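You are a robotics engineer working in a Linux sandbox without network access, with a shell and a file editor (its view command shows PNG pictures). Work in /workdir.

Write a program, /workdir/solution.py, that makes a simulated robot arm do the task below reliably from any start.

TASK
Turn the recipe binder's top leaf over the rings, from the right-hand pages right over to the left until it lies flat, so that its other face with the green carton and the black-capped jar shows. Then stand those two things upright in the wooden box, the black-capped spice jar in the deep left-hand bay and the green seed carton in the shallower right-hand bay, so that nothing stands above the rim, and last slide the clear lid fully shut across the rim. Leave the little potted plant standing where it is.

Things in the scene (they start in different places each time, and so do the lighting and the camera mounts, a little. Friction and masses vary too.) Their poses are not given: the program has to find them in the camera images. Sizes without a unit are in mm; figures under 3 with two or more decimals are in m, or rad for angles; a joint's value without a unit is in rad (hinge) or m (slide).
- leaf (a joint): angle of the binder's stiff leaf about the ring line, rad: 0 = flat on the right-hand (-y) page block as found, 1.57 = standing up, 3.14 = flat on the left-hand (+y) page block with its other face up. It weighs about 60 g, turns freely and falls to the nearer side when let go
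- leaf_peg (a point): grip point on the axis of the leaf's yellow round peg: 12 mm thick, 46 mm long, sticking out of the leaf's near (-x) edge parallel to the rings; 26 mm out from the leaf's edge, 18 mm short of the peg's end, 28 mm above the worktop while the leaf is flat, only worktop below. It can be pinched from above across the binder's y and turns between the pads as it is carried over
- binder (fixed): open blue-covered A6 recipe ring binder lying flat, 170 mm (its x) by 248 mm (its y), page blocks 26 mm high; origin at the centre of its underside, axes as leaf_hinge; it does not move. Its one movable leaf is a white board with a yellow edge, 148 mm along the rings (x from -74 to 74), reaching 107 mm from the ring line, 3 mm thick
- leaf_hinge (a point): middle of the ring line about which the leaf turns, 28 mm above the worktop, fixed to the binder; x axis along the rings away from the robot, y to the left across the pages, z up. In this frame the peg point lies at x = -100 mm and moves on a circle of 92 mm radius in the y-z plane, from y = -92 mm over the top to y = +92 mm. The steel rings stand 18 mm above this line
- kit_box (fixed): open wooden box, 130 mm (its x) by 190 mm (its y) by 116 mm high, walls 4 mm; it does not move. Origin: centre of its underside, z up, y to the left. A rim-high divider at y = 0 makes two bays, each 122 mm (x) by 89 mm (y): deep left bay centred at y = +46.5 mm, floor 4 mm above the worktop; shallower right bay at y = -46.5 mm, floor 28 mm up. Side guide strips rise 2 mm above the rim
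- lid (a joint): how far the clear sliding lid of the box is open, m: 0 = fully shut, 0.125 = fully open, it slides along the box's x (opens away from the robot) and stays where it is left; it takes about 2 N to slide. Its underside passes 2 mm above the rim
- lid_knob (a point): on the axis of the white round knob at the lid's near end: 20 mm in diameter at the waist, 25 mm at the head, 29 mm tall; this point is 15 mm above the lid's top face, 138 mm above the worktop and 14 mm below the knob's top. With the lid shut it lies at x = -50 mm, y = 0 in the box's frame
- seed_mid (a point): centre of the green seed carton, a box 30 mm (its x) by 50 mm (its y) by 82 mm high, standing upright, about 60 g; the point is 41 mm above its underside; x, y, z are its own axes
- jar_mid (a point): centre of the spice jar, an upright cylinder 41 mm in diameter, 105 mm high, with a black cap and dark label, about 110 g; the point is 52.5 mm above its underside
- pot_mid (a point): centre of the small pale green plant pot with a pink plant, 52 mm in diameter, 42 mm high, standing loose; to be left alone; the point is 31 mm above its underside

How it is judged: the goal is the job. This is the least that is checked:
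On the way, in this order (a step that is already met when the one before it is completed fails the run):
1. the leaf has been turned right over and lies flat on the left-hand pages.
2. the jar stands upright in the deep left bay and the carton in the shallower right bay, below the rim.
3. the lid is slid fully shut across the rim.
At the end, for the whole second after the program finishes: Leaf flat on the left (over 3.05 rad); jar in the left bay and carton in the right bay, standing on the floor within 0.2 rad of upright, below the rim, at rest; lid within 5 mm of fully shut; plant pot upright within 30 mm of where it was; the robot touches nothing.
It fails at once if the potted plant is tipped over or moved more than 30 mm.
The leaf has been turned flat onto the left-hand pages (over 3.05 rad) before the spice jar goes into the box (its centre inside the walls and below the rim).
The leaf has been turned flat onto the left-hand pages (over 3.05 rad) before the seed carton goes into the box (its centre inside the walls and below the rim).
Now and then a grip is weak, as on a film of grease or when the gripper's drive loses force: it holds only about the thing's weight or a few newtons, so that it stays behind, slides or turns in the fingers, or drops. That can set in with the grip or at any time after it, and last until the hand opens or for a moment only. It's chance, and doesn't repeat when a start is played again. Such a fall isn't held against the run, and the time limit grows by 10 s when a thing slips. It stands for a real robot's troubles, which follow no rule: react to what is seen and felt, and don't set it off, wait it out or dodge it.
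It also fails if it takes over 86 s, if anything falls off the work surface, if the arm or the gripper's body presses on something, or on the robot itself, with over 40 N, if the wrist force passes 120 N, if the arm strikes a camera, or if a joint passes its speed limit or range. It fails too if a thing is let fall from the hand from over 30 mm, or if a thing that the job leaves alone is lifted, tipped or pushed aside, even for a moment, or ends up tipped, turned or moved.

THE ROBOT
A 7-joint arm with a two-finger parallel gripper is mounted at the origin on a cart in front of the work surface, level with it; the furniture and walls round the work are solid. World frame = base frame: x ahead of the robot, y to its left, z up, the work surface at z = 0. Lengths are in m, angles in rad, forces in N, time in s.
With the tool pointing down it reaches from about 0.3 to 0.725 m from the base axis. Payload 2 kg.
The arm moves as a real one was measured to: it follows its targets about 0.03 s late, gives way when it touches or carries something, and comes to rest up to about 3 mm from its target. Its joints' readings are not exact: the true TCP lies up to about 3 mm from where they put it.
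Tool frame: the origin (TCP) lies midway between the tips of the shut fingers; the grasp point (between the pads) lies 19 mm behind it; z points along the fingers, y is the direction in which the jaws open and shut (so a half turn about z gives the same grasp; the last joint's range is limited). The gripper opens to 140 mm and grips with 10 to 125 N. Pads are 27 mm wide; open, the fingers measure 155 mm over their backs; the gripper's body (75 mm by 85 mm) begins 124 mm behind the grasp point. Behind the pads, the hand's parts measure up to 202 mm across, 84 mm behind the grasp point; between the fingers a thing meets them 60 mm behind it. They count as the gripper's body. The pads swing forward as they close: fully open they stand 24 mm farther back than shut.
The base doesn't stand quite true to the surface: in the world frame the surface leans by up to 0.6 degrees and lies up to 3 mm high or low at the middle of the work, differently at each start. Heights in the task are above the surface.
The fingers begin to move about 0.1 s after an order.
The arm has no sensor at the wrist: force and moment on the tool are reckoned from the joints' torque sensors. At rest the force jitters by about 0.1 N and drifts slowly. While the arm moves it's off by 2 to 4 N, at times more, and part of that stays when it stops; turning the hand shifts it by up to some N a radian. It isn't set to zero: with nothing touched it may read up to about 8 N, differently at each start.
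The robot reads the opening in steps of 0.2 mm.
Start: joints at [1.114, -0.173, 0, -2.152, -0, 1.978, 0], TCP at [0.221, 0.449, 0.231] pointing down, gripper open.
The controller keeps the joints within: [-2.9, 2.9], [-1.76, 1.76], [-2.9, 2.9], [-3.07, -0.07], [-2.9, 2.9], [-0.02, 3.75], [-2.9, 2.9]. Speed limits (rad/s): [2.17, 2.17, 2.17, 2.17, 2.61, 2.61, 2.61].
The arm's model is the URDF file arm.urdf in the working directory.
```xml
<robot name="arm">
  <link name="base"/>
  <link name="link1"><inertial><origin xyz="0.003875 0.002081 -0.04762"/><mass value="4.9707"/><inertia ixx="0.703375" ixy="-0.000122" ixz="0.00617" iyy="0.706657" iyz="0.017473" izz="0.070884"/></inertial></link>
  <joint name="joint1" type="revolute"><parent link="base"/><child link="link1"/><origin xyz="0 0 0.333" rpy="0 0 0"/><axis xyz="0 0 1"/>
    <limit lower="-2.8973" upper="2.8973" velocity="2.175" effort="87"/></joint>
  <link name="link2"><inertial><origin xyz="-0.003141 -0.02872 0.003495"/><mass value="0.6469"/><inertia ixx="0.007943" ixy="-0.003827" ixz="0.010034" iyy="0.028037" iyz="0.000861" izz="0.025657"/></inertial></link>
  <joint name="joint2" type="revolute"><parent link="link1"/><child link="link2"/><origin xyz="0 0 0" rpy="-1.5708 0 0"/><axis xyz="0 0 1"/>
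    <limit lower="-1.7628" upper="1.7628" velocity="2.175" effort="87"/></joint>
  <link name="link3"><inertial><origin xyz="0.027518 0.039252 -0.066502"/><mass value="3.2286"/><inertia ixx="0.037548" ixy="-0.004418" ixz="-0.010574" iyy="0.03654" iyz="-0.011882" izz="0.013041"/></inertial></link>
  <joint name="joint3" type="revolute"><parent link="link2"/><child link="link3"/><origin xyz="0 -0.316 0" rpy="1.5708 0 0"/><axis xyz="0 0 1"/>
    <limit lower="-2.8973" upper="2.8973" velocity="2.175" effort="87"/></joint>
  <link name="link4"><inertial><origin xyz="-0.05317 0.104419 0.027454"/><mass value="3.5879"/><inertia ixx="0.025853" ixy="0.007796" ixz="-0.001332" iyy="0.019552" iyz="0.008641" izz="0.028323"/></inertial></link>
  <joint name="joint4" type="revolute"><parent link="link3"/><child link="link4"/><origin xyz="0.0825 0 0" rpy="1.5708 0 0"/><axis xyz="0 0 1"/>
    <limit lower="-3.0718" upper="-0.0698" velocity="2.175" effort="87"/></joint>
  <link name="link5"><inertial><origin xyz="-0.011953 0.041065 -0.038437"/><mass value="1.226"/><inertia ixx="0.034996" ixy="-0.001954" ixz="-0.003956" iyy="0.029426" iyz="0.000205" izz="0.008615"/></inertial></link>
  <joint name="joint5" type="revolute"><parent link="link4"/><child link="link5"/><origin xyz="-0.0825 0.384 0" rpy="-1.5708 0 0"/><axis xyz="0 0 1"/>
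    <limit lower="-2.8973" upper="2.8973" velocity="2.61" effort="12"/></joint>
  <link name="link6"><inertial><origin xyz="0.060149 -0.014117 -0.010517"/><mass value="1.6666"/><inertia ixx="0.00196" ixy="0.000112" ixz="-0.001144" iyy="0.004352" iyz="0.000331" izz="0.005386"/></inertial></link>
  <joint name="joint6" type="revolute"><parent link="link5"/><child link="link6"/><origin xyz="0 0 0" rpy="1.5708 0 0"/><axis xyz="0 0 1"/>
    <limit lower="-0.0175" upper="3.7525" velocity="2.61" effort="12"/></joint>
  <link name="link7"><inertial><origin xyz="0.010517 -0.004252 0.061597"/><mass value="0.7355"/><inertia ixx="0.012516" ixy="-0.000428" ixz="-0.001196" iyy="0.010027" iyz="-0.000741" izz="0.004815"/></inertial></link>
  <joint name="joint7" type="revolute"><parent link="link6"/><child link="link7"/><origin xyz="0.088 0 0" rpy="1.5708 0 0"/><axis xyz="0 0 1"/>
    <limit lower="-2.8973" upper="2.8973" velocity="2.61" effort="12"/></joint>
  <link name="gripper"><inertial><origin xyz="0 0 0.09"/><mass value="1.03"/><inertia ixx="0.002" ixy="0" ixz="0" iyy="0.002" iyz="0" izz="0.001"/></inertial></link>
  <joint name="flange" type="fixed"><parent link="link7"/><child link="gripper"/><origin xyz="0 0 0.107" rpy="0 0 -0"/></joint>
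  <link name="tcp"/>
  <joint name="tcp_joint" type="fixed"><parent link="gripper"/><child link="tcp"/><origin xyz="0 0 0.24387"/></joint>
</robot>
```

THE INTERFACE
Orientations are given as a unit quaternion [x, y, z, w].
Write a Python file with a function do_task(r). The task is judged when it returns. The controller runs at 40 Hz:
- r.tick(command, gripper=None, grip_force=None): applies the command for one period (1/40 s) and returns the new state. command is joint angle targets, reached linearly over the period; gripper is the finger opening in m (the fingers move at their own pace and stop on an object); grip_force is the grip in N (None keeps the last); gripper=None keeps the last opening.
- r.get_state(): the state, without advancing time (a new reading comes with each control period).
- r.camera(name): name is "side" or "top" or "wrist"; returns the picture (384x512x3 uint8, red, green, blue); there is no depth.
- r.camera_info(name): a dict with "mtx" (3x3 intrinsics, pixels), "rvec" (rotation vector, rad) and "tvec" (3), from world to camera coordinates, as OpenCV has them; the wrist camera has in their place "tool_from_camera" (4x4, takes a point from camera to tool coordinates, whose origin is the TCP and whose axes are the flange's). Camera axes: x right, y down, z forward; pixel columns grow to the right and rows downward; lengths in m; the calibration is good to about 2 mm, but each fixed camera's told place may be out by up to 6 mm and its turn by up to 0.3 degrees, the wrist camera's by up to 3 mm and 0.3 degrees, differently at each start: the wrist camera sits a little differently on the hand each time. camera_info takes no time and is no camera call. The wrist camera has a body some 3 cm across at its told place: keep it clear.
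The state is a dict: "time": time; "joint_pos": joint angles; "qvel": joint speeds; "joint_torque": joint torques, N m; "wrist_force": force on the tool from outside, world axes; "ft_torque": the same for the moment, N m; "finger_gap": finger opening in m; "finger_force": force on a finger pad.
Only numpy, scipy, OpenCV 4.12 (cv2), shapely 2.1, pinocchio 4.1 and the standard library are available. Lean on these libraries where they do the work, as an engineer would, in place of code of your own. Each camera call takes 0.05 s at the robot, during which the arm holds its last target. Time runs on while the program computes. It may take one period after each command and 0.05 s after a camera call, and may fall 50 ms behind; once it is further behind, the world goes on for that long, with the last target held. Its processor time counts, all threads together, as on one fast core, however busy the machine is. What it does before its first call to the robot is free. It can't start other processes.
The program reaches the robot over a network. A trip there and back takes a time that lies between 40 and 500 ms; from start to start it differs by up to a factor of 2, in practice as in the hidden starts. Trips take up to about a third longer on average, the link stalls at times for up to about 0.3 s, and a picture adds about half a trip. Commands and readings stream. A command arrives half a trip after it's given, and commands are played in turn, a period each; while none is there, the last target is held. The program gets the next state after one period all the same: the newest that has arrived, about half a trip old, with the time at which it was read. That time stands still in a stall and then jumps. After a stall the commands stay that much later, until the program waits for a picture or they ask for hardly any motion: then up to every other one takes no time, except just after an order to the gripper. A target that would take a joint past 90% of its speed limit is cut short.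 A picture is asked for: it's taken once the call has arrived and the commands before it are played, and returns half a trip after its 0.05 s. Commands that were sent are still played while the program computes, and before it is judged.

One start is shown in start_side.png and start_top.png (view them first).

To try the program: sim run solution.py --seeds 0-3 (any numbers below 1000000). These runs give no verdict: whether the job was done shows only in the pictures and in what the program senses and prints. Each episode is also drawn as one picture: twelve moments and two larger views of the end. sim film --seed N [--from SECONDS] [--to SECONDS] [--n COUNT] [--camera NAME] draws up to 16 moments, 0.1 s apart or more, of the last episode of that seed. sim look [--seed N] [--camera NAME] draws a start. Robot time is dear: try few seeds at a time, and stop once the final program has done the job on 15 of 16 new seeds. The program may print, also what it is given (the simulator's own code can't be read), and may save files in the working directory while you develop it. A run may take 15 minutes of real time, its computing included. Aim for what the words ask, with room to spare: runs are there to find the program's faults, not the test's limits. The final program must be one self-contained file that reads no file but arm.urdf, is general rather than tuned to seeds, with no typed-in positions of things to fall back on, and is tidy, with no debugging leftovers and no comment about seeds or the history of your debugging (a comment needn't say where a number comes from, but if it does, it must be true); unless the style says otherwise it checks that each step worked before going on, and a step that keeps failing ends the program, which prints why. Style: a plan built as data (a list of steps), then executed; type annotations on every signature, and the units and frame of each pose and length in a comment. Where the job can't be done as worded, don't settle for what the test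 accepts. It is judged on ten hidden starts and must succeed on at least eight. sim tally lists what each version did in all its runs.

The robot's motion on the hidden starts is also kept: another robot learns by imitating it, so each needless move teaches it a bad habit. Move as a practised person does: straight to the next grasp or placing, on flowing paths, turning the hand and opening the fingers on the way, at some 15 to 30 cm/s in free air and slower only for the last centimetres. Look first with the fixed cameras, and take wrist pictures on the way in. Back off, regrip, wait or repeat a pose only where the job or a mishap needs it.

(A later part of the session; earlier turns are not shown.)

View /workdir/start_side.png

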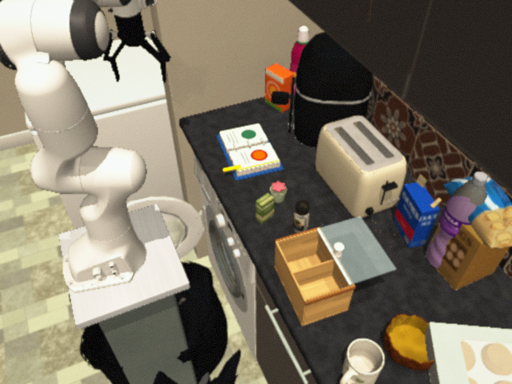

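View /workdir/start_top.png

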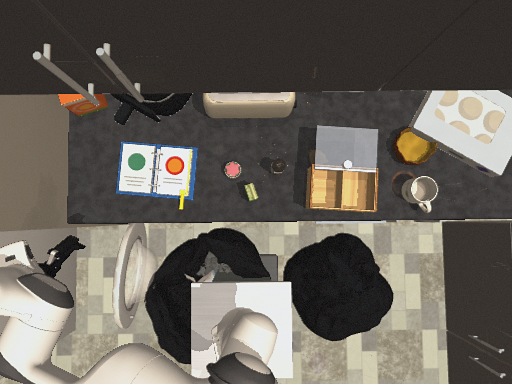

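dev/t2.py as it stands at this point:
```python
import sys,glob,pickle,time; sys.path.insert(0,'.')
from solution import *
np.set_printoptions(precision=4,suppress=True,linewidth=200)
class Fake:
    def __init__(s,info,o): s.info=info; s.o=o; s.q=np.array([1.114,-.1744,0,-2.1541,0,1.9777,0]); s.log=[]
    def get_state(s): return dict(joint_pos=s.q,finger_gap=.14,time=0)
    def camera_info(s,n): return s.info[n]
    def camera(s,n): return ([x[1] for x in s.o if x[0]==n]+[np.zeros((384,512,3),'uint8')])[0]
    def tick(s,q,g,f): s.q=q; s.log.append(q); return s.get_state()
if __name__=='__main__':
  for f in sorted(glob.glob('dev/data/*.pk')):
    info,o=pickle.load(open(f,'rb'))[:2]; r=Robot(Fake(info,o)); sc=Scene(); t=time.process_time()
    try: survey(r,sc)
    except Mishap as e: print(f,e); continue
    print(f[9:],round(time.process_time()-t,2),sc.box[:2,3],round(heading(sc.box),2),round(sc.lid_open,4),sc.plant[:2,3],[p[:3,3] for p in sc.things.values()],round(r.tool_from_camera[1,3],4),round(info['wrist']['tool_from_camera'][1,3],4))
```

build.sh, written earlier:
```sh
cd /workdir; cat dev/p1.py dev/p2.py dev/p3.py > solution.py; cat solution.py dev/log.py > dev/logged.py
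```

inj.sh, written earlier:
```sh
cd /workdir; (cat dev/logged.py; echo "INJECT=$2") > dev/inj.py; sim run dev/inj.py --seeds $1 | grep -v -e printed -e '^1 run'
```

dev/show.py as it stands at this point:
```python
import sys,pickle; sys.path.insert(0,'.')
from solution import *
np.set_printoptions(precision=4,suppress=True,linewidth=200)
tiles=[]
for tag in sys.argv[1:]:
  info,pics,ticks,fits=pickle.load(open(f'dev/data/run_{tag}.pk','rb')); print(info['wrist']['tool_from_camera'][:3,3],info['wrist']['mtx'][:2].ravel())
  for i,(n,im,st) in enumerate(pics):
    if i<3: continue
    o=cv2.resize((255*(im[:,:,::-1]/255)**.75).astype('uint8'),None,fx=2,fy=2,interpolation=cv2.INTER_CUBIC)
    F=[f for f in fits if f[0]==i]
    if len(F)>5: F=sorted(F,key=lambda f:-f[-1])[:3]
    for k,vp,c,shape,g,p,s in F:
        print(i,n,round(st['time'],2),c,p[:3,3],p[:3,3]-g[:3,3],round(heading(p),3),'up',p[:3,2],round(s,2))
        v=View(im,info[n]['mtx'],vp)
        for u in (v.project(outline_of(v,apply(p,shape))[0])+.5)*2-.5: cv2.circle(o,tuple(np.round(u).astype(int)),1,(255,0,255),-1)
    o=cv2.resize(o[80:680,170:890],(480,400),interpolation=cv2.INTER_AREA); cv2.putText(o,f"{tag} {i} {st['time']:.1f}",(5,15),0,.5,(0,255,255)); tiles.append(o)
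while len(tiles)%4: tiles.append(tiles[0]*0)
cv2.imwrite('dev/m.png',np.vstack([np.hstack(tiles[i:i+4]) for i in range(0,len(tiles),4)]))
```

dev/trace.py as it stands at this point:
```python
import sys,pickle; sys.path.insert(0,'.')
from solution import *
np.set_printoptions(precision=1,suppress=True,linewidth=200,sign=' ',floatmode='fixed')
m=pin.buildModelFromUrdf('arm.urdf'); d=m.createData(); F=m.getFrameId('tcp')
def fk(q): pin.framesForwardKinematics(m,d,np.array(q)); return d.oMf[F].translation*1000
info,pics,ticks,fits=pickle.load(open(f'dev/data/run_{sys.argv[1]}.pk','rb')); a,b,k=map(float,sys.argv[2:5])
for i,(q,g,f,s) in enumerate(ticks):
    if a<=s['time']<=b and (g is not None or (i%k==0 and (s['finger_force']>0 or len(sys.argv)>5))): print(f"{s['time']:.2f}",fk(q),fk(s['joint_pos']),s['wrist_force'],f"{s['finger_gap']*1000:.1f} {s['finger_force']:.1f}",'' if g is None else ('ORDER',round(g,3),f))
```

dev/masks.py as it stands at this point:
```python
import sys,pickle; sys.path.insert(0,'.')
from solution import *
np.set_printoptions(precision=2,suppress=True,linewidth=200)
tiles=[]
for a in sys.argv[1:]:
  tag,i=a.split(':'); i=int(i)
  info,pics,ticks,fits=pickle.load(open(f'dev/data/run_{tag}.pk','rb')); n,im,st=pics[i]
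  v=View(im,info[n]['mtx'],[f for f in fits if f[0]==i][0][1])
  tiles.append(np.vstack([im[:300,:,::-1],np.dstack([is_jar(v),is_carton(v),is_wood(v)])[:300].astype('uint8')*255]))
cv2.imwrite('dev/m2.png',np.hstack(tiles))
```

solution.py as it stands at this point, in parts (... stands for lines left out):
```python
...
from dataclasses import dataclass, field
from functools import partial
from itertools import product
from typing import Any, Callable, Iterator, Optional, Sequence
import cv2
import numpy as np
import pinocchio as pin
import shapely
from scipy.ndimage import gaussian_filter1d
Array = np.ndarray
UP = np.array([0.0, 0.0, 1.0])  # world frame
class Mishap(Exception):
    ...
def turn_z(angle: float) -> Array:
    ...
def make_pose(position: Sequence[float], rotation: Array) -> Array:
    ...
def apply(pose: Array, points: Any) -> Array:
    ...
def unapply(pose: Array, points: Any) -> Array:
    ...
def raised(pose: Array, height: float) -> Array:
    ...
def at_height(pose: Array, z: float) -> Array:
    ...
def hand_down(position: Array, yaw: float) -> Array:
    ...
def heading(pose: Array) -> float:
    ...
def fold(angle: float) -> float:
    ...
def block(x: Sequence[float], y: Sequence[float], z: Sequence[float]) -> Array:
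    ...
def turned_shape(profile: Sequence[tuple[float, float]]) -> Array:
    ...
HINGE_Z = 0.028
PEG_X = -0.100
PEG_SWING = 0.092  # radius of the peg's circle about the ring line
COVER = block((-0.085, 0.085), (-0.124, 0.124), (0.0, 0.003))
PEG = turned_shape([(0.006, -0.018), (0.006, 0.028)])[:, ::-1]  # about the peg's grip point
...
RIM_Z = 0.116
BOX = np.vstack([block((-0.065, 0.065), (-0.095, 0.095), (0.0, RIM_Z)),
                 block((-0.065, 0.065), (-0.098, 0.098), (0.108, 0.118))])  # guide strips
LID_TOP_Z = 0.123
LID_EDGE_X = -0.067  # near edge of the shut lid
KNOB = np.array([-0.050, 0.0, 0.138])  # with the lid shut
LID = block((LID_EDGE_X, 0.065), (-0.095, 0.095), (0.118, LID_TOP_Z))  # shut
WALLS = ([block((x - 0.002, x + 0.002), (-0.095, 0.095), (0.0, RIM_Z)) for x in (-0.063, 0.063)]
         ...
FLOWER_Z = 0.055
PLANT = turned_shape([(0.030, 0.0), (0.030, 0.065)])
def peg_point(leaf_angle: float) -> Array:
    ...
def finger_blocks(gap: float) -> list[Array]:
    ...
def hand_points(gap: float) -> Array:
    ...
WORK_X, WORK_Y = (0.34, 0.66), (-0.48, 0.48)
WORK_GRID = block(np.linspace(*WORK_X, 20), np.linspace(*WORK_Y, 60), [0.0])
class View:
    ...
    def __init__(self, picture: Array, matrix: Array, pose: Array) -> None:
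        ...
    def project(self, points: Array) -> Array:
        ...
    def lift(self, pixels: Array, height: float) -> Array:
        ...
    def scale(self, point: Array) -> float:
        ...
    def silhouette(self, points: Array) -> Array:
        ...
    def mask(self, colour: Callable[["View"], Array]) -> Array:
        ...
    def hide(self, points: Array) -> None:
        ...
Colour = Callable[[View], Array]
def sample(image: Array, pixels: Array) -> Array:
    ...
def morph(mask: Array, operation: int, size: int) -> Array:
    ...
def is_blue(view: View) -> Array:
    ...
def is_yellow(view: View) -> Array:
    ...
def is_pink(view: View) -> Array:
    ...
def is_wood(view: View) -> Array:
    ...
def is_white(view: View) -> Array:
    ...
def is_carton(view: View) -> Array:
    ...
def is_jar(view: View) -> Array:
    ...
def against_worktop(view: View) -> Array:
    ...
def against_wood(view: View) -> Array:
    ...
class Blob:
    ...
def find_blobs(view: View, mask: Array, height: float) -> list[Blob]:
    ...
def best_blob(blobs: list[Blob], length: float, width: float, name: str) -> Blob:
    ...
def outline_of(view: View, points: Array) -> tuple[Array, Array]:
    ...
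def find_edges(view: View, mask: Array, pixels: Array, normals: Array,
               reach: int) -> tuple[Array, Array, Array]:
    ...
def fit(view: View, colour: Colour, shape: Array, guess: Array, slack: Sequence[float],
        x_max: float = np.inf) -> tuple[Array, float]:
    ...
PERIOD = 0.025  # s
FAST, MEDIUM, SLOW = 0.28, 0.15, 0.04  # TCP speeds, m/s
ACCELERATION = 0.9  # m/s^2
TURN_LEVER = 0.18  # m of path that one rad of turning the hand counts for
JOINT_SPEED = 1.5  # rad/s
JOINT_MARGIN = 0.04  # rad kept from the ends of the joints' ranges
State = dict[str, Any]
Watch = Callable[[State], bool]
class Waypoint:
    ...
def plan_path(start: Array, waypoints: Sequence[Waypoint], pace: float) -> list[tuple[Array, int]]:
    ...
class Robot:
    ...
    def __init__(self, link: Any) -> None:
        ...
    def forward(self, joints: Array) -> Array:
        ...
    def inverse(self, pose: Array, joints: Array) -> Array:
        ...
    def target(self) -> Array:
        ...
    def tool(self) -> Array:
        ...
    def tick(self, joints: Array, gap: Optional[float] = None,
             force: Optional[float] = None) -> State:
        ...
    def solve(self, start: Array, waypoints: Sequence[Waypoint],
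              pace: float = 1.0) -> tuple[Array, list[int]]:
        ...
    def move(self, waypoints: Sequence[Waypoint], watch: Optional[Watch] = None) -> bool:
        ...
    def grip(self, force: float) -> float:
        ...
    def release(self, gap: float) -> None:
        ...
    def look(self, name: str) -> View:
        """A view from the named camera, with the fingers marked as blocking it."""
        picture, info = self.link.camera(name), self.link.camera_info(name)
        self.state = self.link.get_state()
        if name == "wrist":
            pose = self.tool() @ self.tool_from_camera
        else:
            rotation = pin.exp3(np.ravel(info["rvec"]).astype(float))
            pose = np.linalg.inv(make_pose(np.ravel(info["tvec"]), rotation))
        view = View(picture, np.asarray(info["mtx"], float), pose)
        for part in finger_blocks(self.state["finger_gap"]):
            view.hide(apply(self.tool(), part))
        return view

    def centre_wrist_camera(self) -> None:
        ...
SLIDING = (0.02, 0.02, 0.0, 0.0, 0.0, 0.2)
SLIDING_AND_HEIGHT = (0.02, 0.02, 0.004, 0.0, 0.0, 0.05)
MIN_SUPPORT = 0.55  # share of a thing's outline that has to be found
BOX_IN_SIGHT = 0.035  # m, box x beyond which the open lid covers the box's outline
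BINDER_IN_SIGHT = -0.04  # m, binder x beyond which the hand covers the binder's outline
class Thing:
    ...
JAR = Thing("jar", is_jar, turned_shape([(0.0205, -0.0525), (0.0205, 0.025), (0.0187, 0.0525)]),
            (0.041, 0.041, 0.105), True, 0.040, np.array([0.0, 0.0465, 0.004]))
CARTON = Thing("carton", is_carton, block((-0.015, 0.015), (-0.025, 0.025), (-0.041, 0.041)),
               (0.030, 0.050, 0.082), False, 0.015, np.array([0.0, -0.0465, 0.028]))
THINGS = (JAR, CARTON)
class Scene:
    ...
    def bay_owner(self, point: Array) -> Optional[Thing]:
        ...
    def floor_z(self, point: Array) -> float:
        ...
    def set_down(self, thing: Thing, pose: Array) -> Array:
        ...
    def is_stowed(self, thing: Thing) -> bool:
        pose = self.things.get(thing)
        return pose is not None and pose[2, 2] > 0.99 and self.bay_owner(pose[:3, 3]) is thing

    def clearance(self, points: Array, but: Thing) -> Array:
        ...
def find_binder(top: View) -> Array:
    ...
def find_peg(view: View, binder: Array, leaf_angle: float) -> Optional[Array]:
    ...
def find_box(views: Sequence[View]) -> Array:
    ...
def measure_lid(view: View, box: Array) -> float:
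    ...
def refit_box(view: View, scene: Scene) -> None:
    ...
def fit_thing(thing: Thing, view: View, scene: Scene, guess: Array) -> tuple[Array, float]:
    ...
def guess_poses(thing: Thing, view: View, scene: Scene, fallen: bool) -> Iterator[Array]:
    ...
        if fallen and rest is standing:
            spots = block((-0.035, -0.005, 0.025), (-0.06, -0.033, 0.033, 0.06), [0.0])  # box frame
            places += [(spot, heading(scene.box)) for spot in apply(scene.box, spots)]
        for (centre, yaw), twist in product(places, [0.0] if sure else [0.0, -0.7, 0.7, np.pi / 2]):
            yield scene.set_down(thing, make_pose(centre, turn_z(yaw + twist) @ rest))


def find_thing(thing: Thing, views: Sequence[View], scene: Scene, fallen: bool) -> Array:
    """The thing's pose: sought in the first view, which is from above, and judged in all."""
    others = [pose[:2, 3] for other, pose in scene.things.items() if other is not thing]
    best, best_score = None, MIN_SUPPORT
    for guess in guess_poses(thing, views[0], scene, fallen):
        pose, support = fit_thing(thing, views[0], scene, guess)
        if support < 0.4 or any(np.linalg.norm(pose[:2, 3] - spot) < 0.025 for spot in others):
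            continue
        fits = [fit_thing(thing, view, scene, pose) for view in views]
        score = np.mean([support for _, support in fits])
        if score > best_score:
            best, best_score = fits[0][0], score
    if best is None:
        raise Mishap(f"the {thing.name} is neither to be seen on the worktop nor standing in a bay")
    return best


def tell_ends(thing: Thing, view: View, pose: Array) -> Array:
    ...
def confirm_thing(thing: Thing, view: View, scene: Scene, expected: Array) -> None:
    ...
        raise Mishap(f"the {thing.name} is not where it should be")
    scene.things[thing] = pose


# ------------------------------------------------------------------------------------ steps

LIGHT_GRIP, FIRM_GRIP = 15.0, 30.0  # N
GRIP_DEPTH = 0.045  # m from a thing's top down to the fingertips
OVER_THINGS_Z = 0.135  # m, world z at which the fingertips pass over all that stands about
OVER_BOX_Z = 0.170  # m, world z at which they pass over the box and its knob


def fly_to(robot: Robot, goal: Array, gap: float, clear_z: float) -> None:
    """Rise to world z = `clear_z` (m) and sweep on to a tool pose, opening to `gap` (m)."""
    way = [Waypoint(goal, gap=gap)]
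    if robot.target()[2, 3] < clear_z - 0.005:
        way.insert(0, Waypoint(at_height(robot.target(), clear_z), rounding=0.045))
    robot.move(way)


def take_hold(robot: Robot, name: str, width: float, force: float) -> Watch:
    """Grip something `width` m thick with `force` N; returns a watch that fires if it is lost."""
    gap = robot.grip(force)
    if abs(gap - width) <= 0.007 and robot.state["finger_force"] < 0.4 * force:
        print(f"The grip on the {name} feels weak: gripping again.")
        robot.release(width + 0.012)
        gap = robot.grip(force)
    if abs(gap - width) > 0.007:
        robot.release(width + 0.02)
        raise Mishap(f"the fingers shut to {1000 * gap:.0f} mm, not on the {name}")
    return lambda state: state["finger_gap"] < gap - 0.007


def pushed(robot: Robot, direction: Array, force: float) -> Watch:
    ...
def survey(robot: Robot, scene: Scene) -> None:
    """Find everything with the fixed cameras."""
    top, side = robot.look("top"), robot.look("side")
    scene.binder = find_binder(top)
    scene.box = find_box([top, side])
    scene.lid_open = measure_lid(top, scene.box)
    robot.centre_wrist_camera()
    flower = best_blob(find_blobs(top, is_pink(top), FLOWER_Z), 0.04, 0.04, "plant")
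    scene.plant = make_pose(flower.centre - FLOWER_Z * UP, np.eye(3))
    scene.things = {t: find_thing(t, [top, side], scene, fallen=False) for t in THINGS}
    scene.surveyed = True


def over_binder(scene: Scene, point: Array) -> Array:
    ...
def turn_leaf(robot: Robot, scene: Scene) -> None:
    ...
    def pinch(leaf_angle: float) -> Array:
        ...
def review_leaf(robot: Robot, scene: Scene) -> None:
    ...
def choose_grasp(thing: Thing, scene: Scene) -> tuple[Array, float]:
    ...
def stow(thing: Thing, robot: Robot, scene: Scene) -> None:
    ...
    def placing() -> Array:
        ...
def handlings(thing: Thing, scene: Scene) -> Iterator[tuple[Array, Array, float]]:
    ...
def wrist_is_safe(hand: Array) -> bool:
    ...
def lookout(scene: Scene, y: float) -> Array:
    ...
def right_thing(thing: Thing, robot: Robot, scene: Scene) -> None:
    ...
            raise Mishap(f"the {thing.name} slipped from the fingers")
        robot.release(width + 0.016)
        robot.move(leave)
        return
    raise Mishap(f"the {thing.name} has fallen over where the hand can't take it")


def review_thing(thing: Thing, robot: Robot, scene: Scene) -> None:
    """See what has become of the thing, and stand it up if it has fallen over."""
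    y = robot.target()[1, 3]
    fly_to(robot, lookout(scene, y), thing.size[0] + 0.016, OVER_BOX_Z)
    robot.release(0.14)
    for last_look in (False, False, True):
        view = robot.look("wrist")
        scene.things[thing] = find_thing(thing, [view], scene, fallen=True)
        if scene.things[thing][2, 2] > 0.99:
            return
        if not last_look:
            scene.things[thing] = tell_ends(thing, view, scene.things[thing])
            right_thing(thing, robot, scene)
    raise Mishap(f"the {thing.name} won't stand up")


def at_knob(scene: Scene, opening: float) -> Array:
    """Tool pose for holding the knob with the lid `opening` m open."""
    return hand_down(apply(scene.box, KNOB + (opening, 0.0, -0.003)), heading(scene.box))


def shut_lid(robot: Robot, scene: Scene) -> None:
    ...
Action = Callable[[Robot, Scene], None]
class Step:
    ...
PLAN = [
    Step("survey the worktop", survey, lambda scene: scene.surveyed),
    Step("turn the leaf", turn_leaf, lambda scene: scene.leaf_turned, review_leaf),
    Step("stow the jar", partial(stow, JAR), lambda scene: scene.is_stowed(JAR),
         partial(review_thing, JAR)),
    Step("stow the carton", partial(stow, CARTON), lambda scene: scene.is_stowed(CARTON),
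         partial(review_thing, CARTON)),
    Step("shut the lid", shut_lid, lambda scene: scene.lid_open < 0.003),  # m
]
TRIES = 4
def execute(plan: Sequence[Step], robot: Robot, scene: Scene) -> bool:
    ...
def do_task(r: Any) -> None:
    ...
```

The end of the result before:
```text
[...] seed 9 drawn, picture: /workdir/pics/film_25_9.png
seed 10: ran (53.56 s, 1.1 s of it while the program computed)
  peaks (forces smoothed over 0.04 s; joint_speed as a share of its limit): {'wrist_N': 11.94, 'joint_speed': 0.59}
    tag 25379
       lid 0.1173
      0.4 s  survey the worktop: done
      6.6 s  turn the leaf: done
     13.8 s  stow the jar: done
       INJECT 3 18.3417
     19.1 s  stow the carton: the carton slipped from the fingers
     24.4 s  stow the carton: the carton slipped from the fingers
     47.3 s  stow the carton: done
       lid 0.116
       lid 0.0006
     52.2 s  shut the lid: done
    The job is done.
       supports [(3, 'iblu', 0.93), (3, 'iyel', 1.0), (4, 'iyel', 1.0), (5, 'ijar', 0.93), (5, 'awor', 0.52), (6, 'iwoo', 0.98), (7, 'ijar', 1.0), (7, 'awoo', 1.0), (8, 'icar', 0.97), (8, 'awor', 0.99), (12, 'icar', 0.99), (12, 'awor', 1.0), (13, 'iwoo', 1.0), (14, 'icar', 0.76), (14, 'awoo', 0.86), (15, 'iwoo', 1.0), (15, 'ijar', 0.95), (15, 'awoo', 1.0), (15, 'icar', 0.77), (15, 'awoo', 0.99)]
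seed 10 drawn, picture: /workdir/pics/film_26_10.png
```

```bash
cd /workdir; sed -i 's/if i<3: continue/if not int(os.environ.get("A",3))<=i<=int(os.environ.get("B",99)): continue/; s/^import sys,pickle/import os,sys,pickle/' dev/show.py; A=8 B=11 python3 dev/show.py 9876 25379; sim film --seed 10 --from 18.2 --to 41 --n 16; python3 dev/trace.py 25379 22 24.6 4 x
```

View /workdir/dev/m.png

```text
[-0.0684  0.0032 -0.2239] [308.5583   0.     255.1338   0.     308.5583 192.7354]
8 wrist 15.61 is_carton [ 0.4252 -0.04    0.0409] [-0.0096 -0.0046 -0.    ] 1.163 up [-0.  0.  1.] 0.92
8 wrist 15.61 against_worktop [ 0.425  -0.0394  0.0409] [-0.0098 -0.004  -0.    ] 1.172 up [-0.  0.  1.] 1.0
9 wrist 20.04 against_worktop [ 0.4067 -0.1598  0.0255] [-0.0004 -0.0002 -0.    ] 1.678 up [ 0.9943  0.1068 -0.    ] 0.65
9 wrist 20.04 against_worktop [ 0.422  -0.168   0.0416] [ 0.0003 -0.0006 -0.    ] 1.862 up [ 0. -0.  1.] 0.63
9 wrist 20.04 against_worktop [ 0.4217 -0.1674  0.0416] [ 0.0025 -0.009  -0.    ] 1.853 up [ 0. -0.  1.] 0.62
10 wrist 20.95 against_worktop [ 0.4066 -0.1598  0.0255] [-0.0004 -0.0002 -0.    ] 1.679 up [ 0.9942  0.1079 -0.    ] 0.64
10 wrist 20.95 against_worktop [ 0.4219 -0.1679  0.0416] [ 0.0002 -0.0002 -0.    ] 1.864 up [0. 0. 1.] 0.63
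10 wrist 20.95 is_carton [ 0.4218 -0.1678  0.0416] [ 0.0042 -0.0091 -0.    ] 1.848 up [0. 0. 1.] 0.58
11 wrist 21.87 against_worktop [ 0.4218 -0.1677  0.0416] [ 0.0037 -0.0075 -0.    ] 1.862 up [ 0. -0.  1.] 0.63
11 wrist 21.87 against_worktop [ 0.422  -0.168   0.0416] [ 0.0002 -0.0003 -0.    ] 1.862 up [ 0. -0.  1.] 0.63
11 wrist 21.87 against_worktop [ 0.4067 -0.1597  0.0255] [-0.0004 -0.0002 -0.    ] 1.678 up [ 0.9943  0.1066 -0.    ] 0.61
[-0.0684  0.0032 -0.2239] [308.5583   0.     255.1338   0.     308.5583 192.7354]
8 wrist 16.02 is_carton [0.5114 0.0163 0.0402] [-0.0009 -0.005  -0.    ] 1.623 up [-0. -0.  1.] 0.97
8 wrist 16.02 against_worktop [0.5114 0.0165 0.0402] [-0.0009 -0.0048 -0.    ] 1.632 up [-0. -0.  1.] 0.99
9 wrist 20.37 is_carton [ 0.3724 -0.1867  0.0243] [ 0.0006  0.0025 -0.    ] 2.059 up [ 0.8834  0.4686 -0.    ] 0.98
9 wrist 20.37 is_carton [ 0.3724 -0.1867  0.0243] [ 0.  0. -0.] 2.059 up [ 0.8833  0.4689 -0.    ] 0.98
9 wrist 20.37 is_carton [ 0.3724 -0.1867  0.0243] [ 0.     -0.0002 -0.    ] 2.058 up [0.8835 0.4683 0.    ] 0.98
10 wrist 26.89 against_worktop [ 0.3742 -0.1923  0.0243] [ 0.0001 -0.0004 -0.    ] 2.036 up [0.8938 0.4485 0.    ] 0.93
10 wrist 26.89 against_worktop [ 0.374  -0.1922  0.0243] [ 0.0047 -0.0001 -0.    ] 2.025 up [ 0.8988  0.4384 -0.    ] 0.92
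10 wrist 26.89 against_worktop [ 0.3742 -0.1924  0.0243] [ 0.0003 -0.0001 -0.    ] 2.029 up [ 0.8968  0.4425 -0.    ] 0.91
11 wrist 36.56 against_worktop [ 0.4163 -0.153   0.0403] [ 0.0013 -0.0022 -0.    ] -3.134 up [0. 0. 1.] 0.99
11 wrist 36.56 against_worktop [ 0.4164 -0.153   0.0403] [ 0.0001  0.     -0.    ] -3.133 up [0. 0. 1.] 0.99
11 wrist 36.56 against_worktop [ 0.4164 -0.153   0.0403] [ 0.0003 -0.     -0.    ] -3.137 up [0. 0. 1.] 0.99
picture: /workdir/pics/part_0_10.png
22.09 [ 376.1 -192.0  126.9] [ 380.4 -195.2  137.4] [ 3.2  6.3  5.1] 46.0 0.0 
22.19 [ 372.4 -190.7  117.9] [ 372.2 -191.5  126.6] [ 2.2  7.2  3.0] 46.0 0.0 
22.29 [ 370.2 -189.9  109.2] [ 368.7 -190.3  116.2] [ 1.7  6.4  4.6] 46.0 0.0 
22.39 [ 368.8 -189.3  100.1] [ 368.6 -188.5  107.7] [ 3.6  7.7  4.3] 46.0 0.0 
22.49 [ 368.1 -189.1   90.8] [ 367.5 -187.8   98.8] [ 2.9  7.0  4.8] 46.0 0.0 
22.59 [ 368.0 -189.0   81.4] [ 365.8 -188.2   89.4] [ 1.5  7.0  3.7] 46.0 0.0 
22.69 [ 368.0 -189.0   72.0] [ 365.6 -188.1   80.2] [ 1.9  6.6  3.5] 46.0 0.0 
22.79 [ 368.0 -189.0   62.6] [ 366.2 -187.7   70.8] [ 2.6  7.0  4.1] 46.0 0.0 
22.89 [ 368.0 -189.0   53.2] [ 366.1 -187.7   61.3] [ 2.1  6.4  5.6] 46.0 0.0 
22.99 [ 368.0 -189.0   43.8] [ 365.8 -187.8   52.1] [ 2.9  7.3  4.4] 46.0 0.0 
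23.09 [ 368.0 -189.0   34.4] [ 365.8 -187.8   42.8] [ 3.8  6.7  5.5] 46.0 0.0 
23.19 [ 368.0 -189.0   25.1] [ 365.9 -187.7   33.4] [ 2.7  6.3  4.2] 46.0 0.0 
23.29 [ 368.0 -189.0   17.6] [ 365.8 -187.7   24.1] [ 2.0  6.1  3.7] 46.0 0.0 
23.39 [ 368.0 -189.0   15.6] [ 365.7 -187.7   15.7] [ 2.2  7.6  3.7] 46.0 0.0 
23.47 [ 368.0 -189.0   15.5] [ 365.9 -187.9   12.7] [ 2.5  5.4  2.7] 46.0 0.0 ('ORDER', 0.0, 30.0)
23.49 [ 368.0 -189.0   15.5] [ 366.1 -188.0   12.7] [ 2.0  5.6  2.8] 46.0 0.0 
23.59 [ 368.0 -189.0   15.5] [ 367.0 -189.2   14.2] [ 2.7  7.8  4.3] 46.0 0.0 
23.69 [ 368.0 -189.0   15.5] [ 367.4 -189.5   14.9] [ 3.7  8.1  4.1] 29.5 33.1 
23.79 [ 368.0 -189.0   15.6] [ 367.4 -189.4   14.9] [ 3.5  7.6  2.1] 29.5 32.9 
23.89 [ 368.0 -189.0   17.5] [ 367.5 -189.3   14.9] [ 3.1  7.4  2.4] 29.5 33.0 
23.99 [ 368.0 -189.0   26.4] [ 367.9 -189.2   15.5] [ 2.2  7.5  1.4] 30.0 6.5 
24.09 [ 368.0 -189.0   44.5] [ 368.4 -189.5   22.0] [ 3.8  6.7 -0.7] 30.0 4.1 
24.19 [ 368.0 -189.0   70.3] [ 369.8 -190.9   41.0] [ 3.2  7.1 -0.7] 30.0 2.2 
24.29 [ 368.0 -189.0   98.3] [ 371.3 -191.9   70.2] [ 2.7  5.5  0.4] 15.2 0.0 
24.39 [ 368.0 -189.0  116.3] [ 371.5 -191.4  101.4] [ 1.7  6.6  4.9] 0.0 0.0 
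24.49 [ 368.0 -189.0  119.4] [ 370.3 -190.6  123.0] [ 2.9  6.0  5.4] 0.0 0.0 
24.59 [ 368.0 -189.0  122.5] [ 368.5 -189.1  124.3] [ 2.5  5.2  4.3] 0.0 0.0
```

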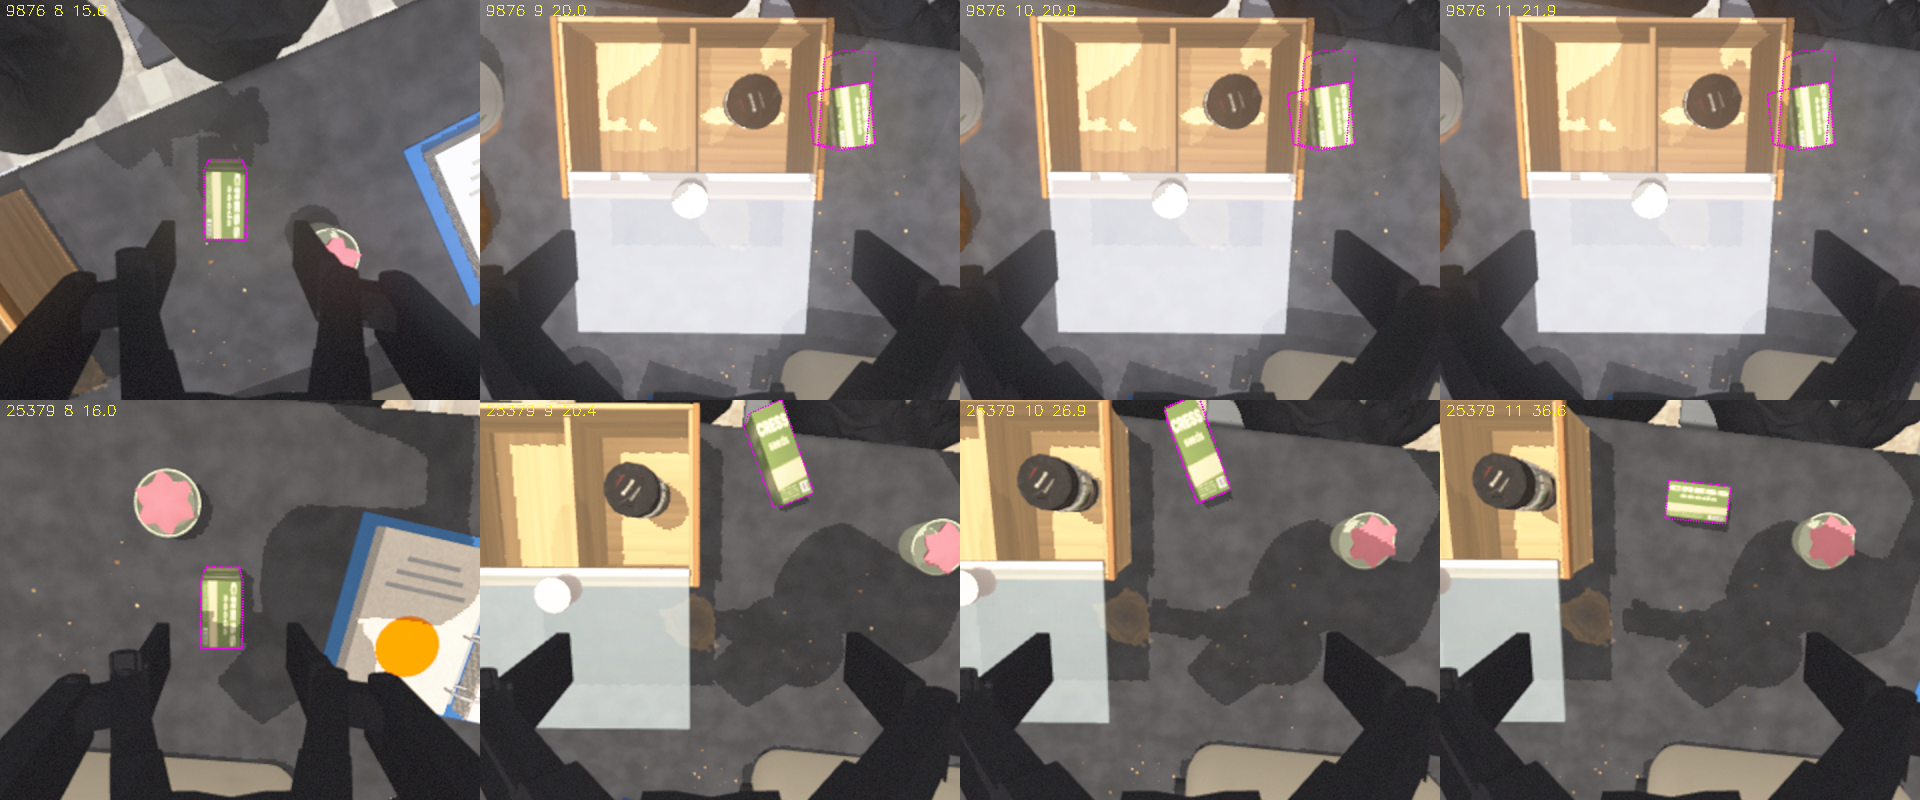

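View /workdir/pics/part_0_10.png

```bash
cd /workdir; python3 - <<'E'
import pickle,cv2,numpy as np
p=pickle.load(open('dev/data/run_25379.pk','rb'))[1]
cv2.imwrite('dev/m2.png',np.hstack([cv2.resize(p[i][1][140:290,200:320,::-1],None,fx=3,fy=3,interpolation=cv2.INTER_CUBIC) for i in (8,12,14)]))
import sys; sys.path.insert(0,'.')
from solution import *
info,pics,t,fits=pickle.load(open('dev/data/run_25379.pk','rb'))
f=max([f for f in fits if f[0]==10],key=lambda f:f[-1]); print(tell_ends(CARTON,View(pics[10][1],info['wrist']['mtx'],f[1]),f[5])[:3,2])
E
sed -n '/^def choose_grasp/,/^def handlings/p' dev/p3.py
```

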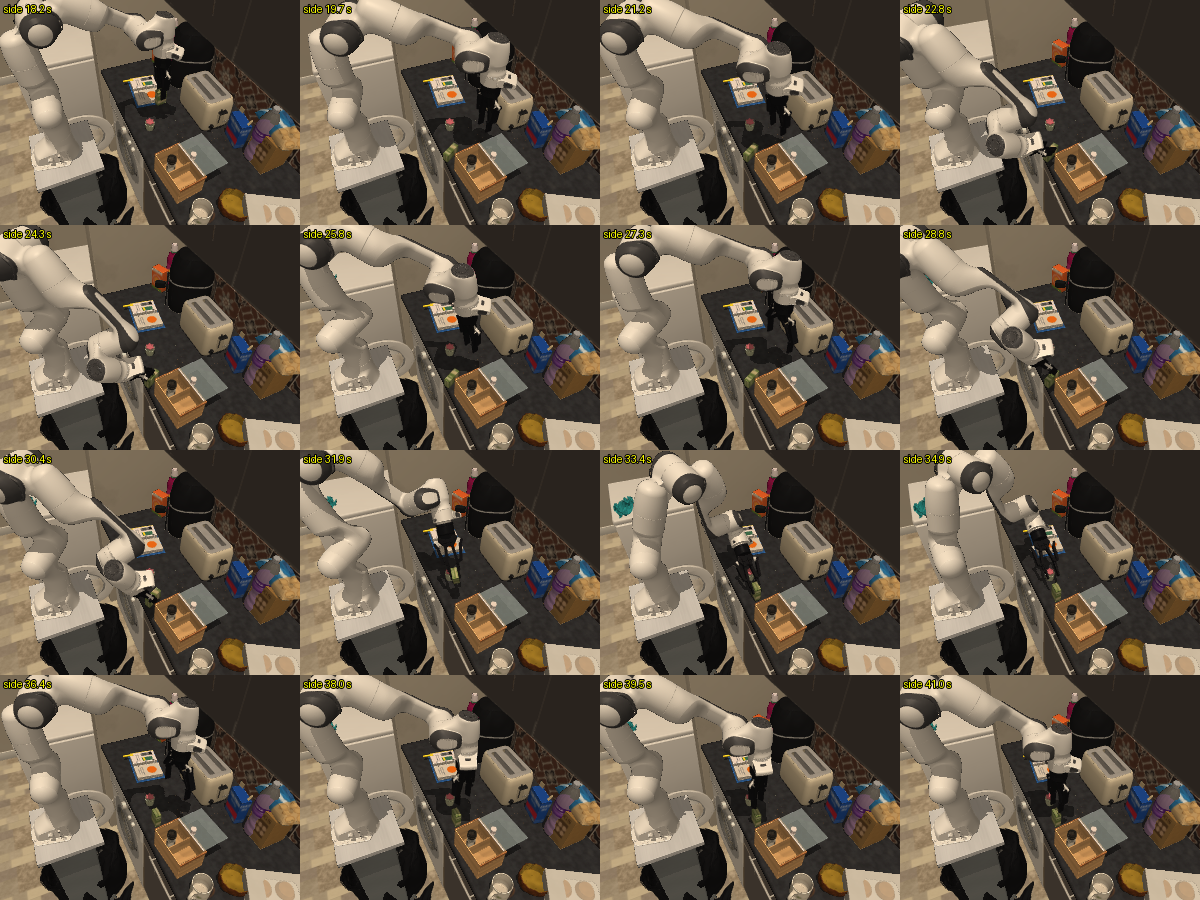

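```text
[-8.93766415e-01 -4.48532713e-01  1.97567609e-11]
def choose_grasp(thing: Thing, scene: Scene) -> tuple[Array, float]:
    """Tool pose for taking the standing thing from above, and its width (m) between the pads."""
    pose = scene.things[thing]
    tips = pose[:3, 3] + (thing.size[2] / 2 - GRIP_DEPTH) * UP
    if thing.is_round:
        options = [(heading(scene.box) + turn, thing.size[0])
                   for turn in (0.0, 0.5, -0.5, 1.0, -1.0, np.pi / 2)]
    else:
        options = [(fold(heading(pose) + np.pi / 2), thing.size[0]),
                   (fold(heading(pose)), thing.size[1])]
    for margin in (0.008, 0.001):  # m
        for yaw, width in options:
            hand = hand_down(tips, yaw)
            if scene.clearance(apply(hand, hand_points(width + 0.02)), thing).min() > margin:
                return hand, width
    raise Mishap(f"there is no room for the fingers round the {thing.name}")


def stow(thing: Thing, robot: Robot, scene: Scene) -> None:
    """Take the thing from above and stand it in its bay."""
    hang = thing.size[2] - GRIP_DEPTH  # m from the fingertips down to its underside

    def placing() -> Array:
        """Tool pose with the thing on the floor, midway between the near wall and the lid."""
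        x = (-0.061 + min(LID_EDGE_X + scene.lid_open, 0.061)) / 2  # m, box frame
        return hand_down(apply(scene.box, thing.bay + (x, 0.0, hang)), heading(scene.box))

    hand, width = choose_grasp(thing, scene)
    from_box = scene.bay_owner(robot.target()[:3, 3]) is not None
    fly_to(robot, at_height(hand, OVER_THINGS_Z + 0.01), width + 0.035,
           OVER_BOX_Z if from_box else OVER_THINGS_Z)
    confirm_thing(thing, robot.look("wrist"), scene, scene.things[thing])
    hand, width = choose_grasp(thing, scene)
    robot.move([Waypoint(raised(hand, GRIP_DEPTH + 0.005), MEDIUM, gap=width + 0.02),
                Waypoint(hand, MEDIUM)])
    in_hand = np.linalg.inv(hand) @ scene.things.pop(thing)  # its pose in the tool frame
    lost = take_hold(robot, thing.name, width, FIRM_GRIP)

    carry_z = RIM_Z + 0.03 + hang  # m, world z of the TCP
    if not robot.move([Waypoint(at_height(hand, carry_z), rounding=0.06),
                       Waypoint(at_height(placing(), carry_z))], lost):
        raise Mishap(f"the {thing.name} slipped from the fingers")
    view = robot.look("wrist")
    view.hide(apply(robot.tool() @ in_hand, 1.1 * thing.shape))
    refit_box(view, scene)

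    landed = pushed(robot, UP, 8.0)
    touch = Waypoint(raised(placing(), -0.006), SLOW)
    way = [Waypoint(at_height(placing(), carry_z - 0.025), MEDIUM),
           Waypoint(raised(placing(), 0.012), 0.2), touch]
    robot.move(way, lambda state: landed(state) or lost(state))
    if robot.target()[2, 3] > placing()[2, 3] + 0.008 and not lost(robot.state):
        robot.move([touch], lambda state: landed(state) or lost(state))  # it may only have brushed
    if lost(robot.state):
        raise Mishap(f"the {thing.name} slipped from the fingers")
    robot.release(width + 0.016)
    confirm_thing(thing, robot.look("wrist"), scene, placing() @ in_hand)


def handlings(thing: Thing, scene: Scene) -> Iterator[tuple[Array, Array, float]]:
```

```bash
cd /workdir; python3 - <<'E'
s=open('dev/p3.py').read()
def rep(a,b):
    global s
    assert a in s,a
    s=s.replace(a,b)
rep("GRIP_DEPTH = 0.045  # m from a thing's top down to the fingertips","WEAK_SHARE = 0.4  # a grip is weak with less than this share of the force ordered\nGRIP_DEPTHS = (0.045, 0.025)  # m from a thing's top down to the fingertips: usual, in tight spots")
rep("    tips = pose[:3, 3] + (thing.size[2] / 2 - GRIP_DEPTH) * UP\n","")
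rep('''    for margin in (0.008, 0.001):  # m
        for yaw, width in options:
            hand = hand_down(tips, yaw)
            if scene.clearance(apply(hand, hand_points(width + 0.02)), thing).min() > margin:
                return hand, width
''','''    for margin, depth, (yaw, width) in product((0.008, 0.001), GRIP_DEPTHS, options):  # m, rad
        hand = hand_down(pose[:3, 3] + (thing.size[2] / 2 - depth) * UP, yaw)
        if scene.clearance(apply(hand, hand_points(width + 0.02)), thing).min() > margin:
            return hand, width
''')
rep('robot.state["finger_force"] < 0.4 * force','robot.state["finger_force"] < WEAK_SHARE * force')
rep('state["finger_gap"] < gap - 0.007','state["finger_gap"] < gap / 2')
a=s.index('def stow('); b=s.index('def handlings')
s=s[:a]+'''def reach_for(thing: Thing, robot: Robot, scene: Scene) -> tuple[Array, float]:
    """Bring the open fingers round the standing thing; returns the tool pose and its width (m)."""
    hand, width = choose_grasp(thing, scene)
    leave_z, arrive_z = (OVER_THINGS_Z if scene.bay_owner(pose[:3, 3]) is None else OVER_BOX_Z
                         for pose in (robot.target(), hand))
    fly_to(robot, at_height(hand, arrive_z + 0.01), width + 0.035, leave_z)
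    confirm_thing(thing, robot.look("wrist"), scene, scene.things[thing])
    hand, width = choose_grasp(thing, scene)
    robot.move([Waypoint(raised(hand, 0.055), MEDIUM, gap=width + 0.02), Waypoint(hand, MEDIUM)])
    return hand, width


def lower(robot: Robot, goal: Array, lost: Watch) -> bool:
    """Lower what is held until it lands, at about the tool pose `goal`; False if it is lost."""
    landed = pushed(robot, UP, 8.0)

    def stop(state: State) -> bool:
        return landed(state) or lost(state)

    height = robot.target()[2, 3] - goal[2, 3]  # m
    touch = Waypoint(raised(goal, -0.006), SLOW)
    way = [Waypoint(raised(goal, height - 0.025), MEDIUM)] if height > 0.05 else []
    way += [Waypoint(raised(goal, 0.012), 0.2)] if height > 0.015 else []
    robot.move(way + [touch], stop)
    if robot.target()[2, 3] > goal[2, 3] + 0.008 and not lost(robot.state):
        robot.move([touch], stop)  # ends at once unless it only brushed something
    return not lost(robot.state)


def stow(thing: Thing, robot: Robot, scene: Scene) -> None:
    """Take the thing from above and stand it in its bay."""
    hand, width = reach_for(thing, robot, scene)
    in_hand = np.linalg.inv(hand) @ scene.things.pop(thing)  # its pose in the tool frame
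    hang = in_hand[2, 3] + thing.size[2] / 2  # m from the fingertips down to its underside
    carry_z = RIM_Z + 0.03 + hang  # m, world z of the TCP

    def placing() -> Array:
        """Tool pose with the thing on the floor, midway between the near wall and the lid."""
        x = (-0.061 + min(LID_EDGE_X + scene.lid_open, 0.061)) / 2  # m, box frame
        return hand_down(apply(scene.box, thing.bay + (x, 0.0, hang)), heading(scene.box))

    def weak_in_lift(state: State) -> bool:
        lifting = np.linalg.norm((robot.target() - hand)[:2, 3]) < 0.03
        return lifting and state["finger_force"] < WEAK_SHARE * FIRM_GRIP

    lost = take_hold(robot, thing.name, width, FIRM_GRIP)
    if not robot.move([Waypoint(at_height(hand, carry_z), rounding=0.06),
                       Waypoint(at_height(placing(), carry_z))],
                      lambda state: lost(state) or weak_in_lift(state)):
        if robot.state["finger_gap"] > width - 0.006 and lower(robot, hand, lost):
            robot.release(width + 0.02)
            scene.things[thing] = hand @ in_hand
            raise Mishap(f"the grip went weak, so the {thing.name} was set down again")
        raise Mishap(f"the {thing.name} slipped from the fingers")
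    view = robot.look("wrist")
    view.hide(apply(robot.tool() @ in_hand, 1.1 * thing.shape))
    refit_box(view, scene)
    if not lower(robot, placing(), lost):
        raise Mishap(f"the {thing.name} slipped from the fingers over its bay")
    robot.release(width + 0.016)
    confirm_thing(thing, robot.look("wrist"), scene, placing() @ in_hand)


'''+s[b:]
a=s.index('def review_thing'); b=s.index('def at_knob')
s=s[:a]+'''def seek_thing(thing: Thing, robot: Robot, scene: Scene) -> None:
    """Find a thing that has been let go, from over the worktop or the box, the nearer first."""
    here, box_y = robot.target()[1, 3], scene.box[1, 3]  # m, world y
    places = sorted([max(here, box_y + 0.13), box_y], key=lambda y: abs(y - here))
    best = MIN_SUPPORT
    for y in places:
        fly_to(robot, lookout(scene, y), 0.14, OVER_BOX_Z)
        robot.release(0.14)
        view = robot.look("wrist")
        pose, support = find_thing(thing, [view], scene, fallen=True)
        if support > best:
            best = support
            scene.things[thing] = pose if stands(pose) else tell_ends(thing, view, pose)
        if best > 0.78:
            break
    if thing not in scene.things:
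        raise Mishap(f"the {thing.name} is neither to be seen on the worktop nor standing in a bay")


def review_thing(thing: Thing, robot: Robot, scene: Scene) -> None:
    """See what has become of the thing, and stand it up if it has fallen over."""
    for handled in range(3):
        if thing not in scene.things:
            seek_thing(thing, robot, scene)
        if stands(scene.things[thing]):
            return
        if handled < 2:
            right_thing(thing, robot, scene)
    raise Mishap(f"the {thing.name} won't stand up")


'''+s[b:]
rep('''def find_thing(thing: Thing, views: Sequence[View], scene: Scene, fallen: bool) -> Array:
    """The thing's pose: sought in the first view, which is from above, and judged in all."""''','''def find_thing(thing: Thing, views: Sequence[View], scene: Scene,
               fallen: bool) -> tuple[Array, float]:
    """The thing's likeliest pose in the first view, which is from above, and its mean support."""''')
rep("best, best_score = None, MIN_SUPPORT","best, best_score = np.eye(4), 0.0")
rep('''    if best is None:
        raise Mishap(f"the {thing.name} is neither to be seen on the worktop nor standing in a bay")
    return best
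''','''    return best, best_score
''')
rep('''    scene.things = {t: find_thing(t, [top, side], scene, fallen=False) for t in THINGS}
''','''    for thing in (CARTON, JAR):
        pose, support = find_thing(thing, [top, side], scene, fallen=False)
        if support < MIN_SUPPORT:
            raise Mishap(f"the {thing.name} is not to be seen")
        scene.things[thing] = pose
''')
rep("pose is not None and pose[2, 2] > 0.99 and","pose is not None and stands(pose) and")
rep('''    way = [Waypoint(goal, gap=gap)]
''','''    if np.allclose(robot.target(), goal, atol=0.001):
        return
    way = [Waypoint(goal, gap=gap)]
''')
open('dev/p3.py','w').write(s)
s=open('dev/p1.py').read()
rep('def fold(','''def stands(pose: Array) -> bool:
    """Whether the pose's z axis points up."""
    return bool(pose[2, 2] > 0.99)


def fold(''')
open('dev/p1.py','w').write(s)
s=open('dev/p2.py').read()
rep('''        self.state = self.link.get_state()
        if name''','''        self.state = self.link.get_state()
        for _ in range(20):  # a reading held up on the link still shows the arm on its way
            if np.linalg.norm((self.tool() - self.target())[:3, 3]) < 0.005:
                break
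            self.tick(self.joints)
        if name''')
open('dev/p2.py','w').write(s)
E
sh dev/build.sh; python3 dev/t2.py | cut -c1-60 | tail -4; python3 -m pyflakes solution.py 2>&1 | head
sh dev/inj.sh 9 "{1:(28,16,0.008),4:(48,16,0.006)}" | grep -v supports; sh dev/inj.sh 11 "{2:(42,16,0.006)}"| grep -v supports;  sh dev/inj.sh 12 "{2:(88,16,0.006),4:(26,16,0.008)}"| grep -v supports
```

```text
snap_90912.pk 0.1 [ 0.4188 -0.2979] 0.1 0.126 [ 0.5048 -0.10
snap_9876.pk 0.11 [ 0.436  -0.2925] 0.12 0.1152 [0.5167 0.02
survey_10926.pk 0.13 [ 0.4106 -0.3327] -0.14 0.1088 [ 0.4327
survey_94576.pk 0.11 [ 0.4374 -0.2956] 0.06 0.1216 [ 0.4375 
seed 9: ran (30.08 s)
  peaks (forces smoothed over 0.04 s; joint_speed as a share of its limit): {'wrist_N': 12.83, 'joint_speed': 0.43}
    tag 9876
       lid 0.1152
      0.4 s  survey the worktop: done
       INJECT 1 4.275
      6.5 s  turn the leaf: done
     13.7 s  stow the jar: done
     20.7 s  stow the carton: done
       lid 0.1089
       INJECT 4 23.8333
       lid 0.0047
     25.5 s  shut the lid: the camera shows that it is not done
       lid 0.0061
       lid -0.0002
     28.8 s  shut the lid: done
    The job is done.
seed 9 drawn, picture: /workdir/pics/film_27_9.png
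seed 11: ran (18.65 s, 0.7 s of it while the program computed)
  peaks (forces smoothed over 0.04 s; joint_speed as a share of its limit): {'wrist_N': 7.24, 'joint_speed': 0.31}
    tag 73862
       lid 0.1185
      0.5 s  survey the worktop: done
      6.7 s  turn the leaf: done
       INJECT 2 10.9333
     11.7 s  stow the jar: the jar slipped from the fingers
     14.0 s  stow the jar: the jar is neither to be seen on the worktop nor standing in a bay
     15.6 s  stow the jar: the jar is neither to be seen on the worktop nor standing in a bay
     17.2 s  stow the jar: the jar is neither to be seen on the worktop nor standing in a bay
    Giving up after 4 tries to stow the jar: the jar is neither to be seen on the worktop nor standing in a bay.
seed 11 drawn, picture: /workdir/pics/film_28_11.png
seed 12: ran (32.6 s, 0.18 s of it while the program computed)
  peaks (forces smoothed over 0.04 s; joint_speed as a share of its limit): {'wrist_N': 32.57, 'joint_speed': 0.5}
    tag 14251
       lid 0.1225
      0.6 s  survey the worktop: done
      6.8 s  turn the leaf: done
       INJECT 2 12.7333
     13.5 s  stow the jar: the jar slipped from the fingers over its bay
     15.0 s  stow the jar: done
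     22.0 s  stow the carton: done
       lid 0.1235
       INJECT 4 24.6167
       lid 0.1061
     26.6 s  shut the lid: the camera shows that it is not done
       lid 0.1084
       lid 0.0002
     31.2 s  shut the lid: done
    The job is done.
seed 12 drawn, picture: /workdir/pics/film_29_12.png
```

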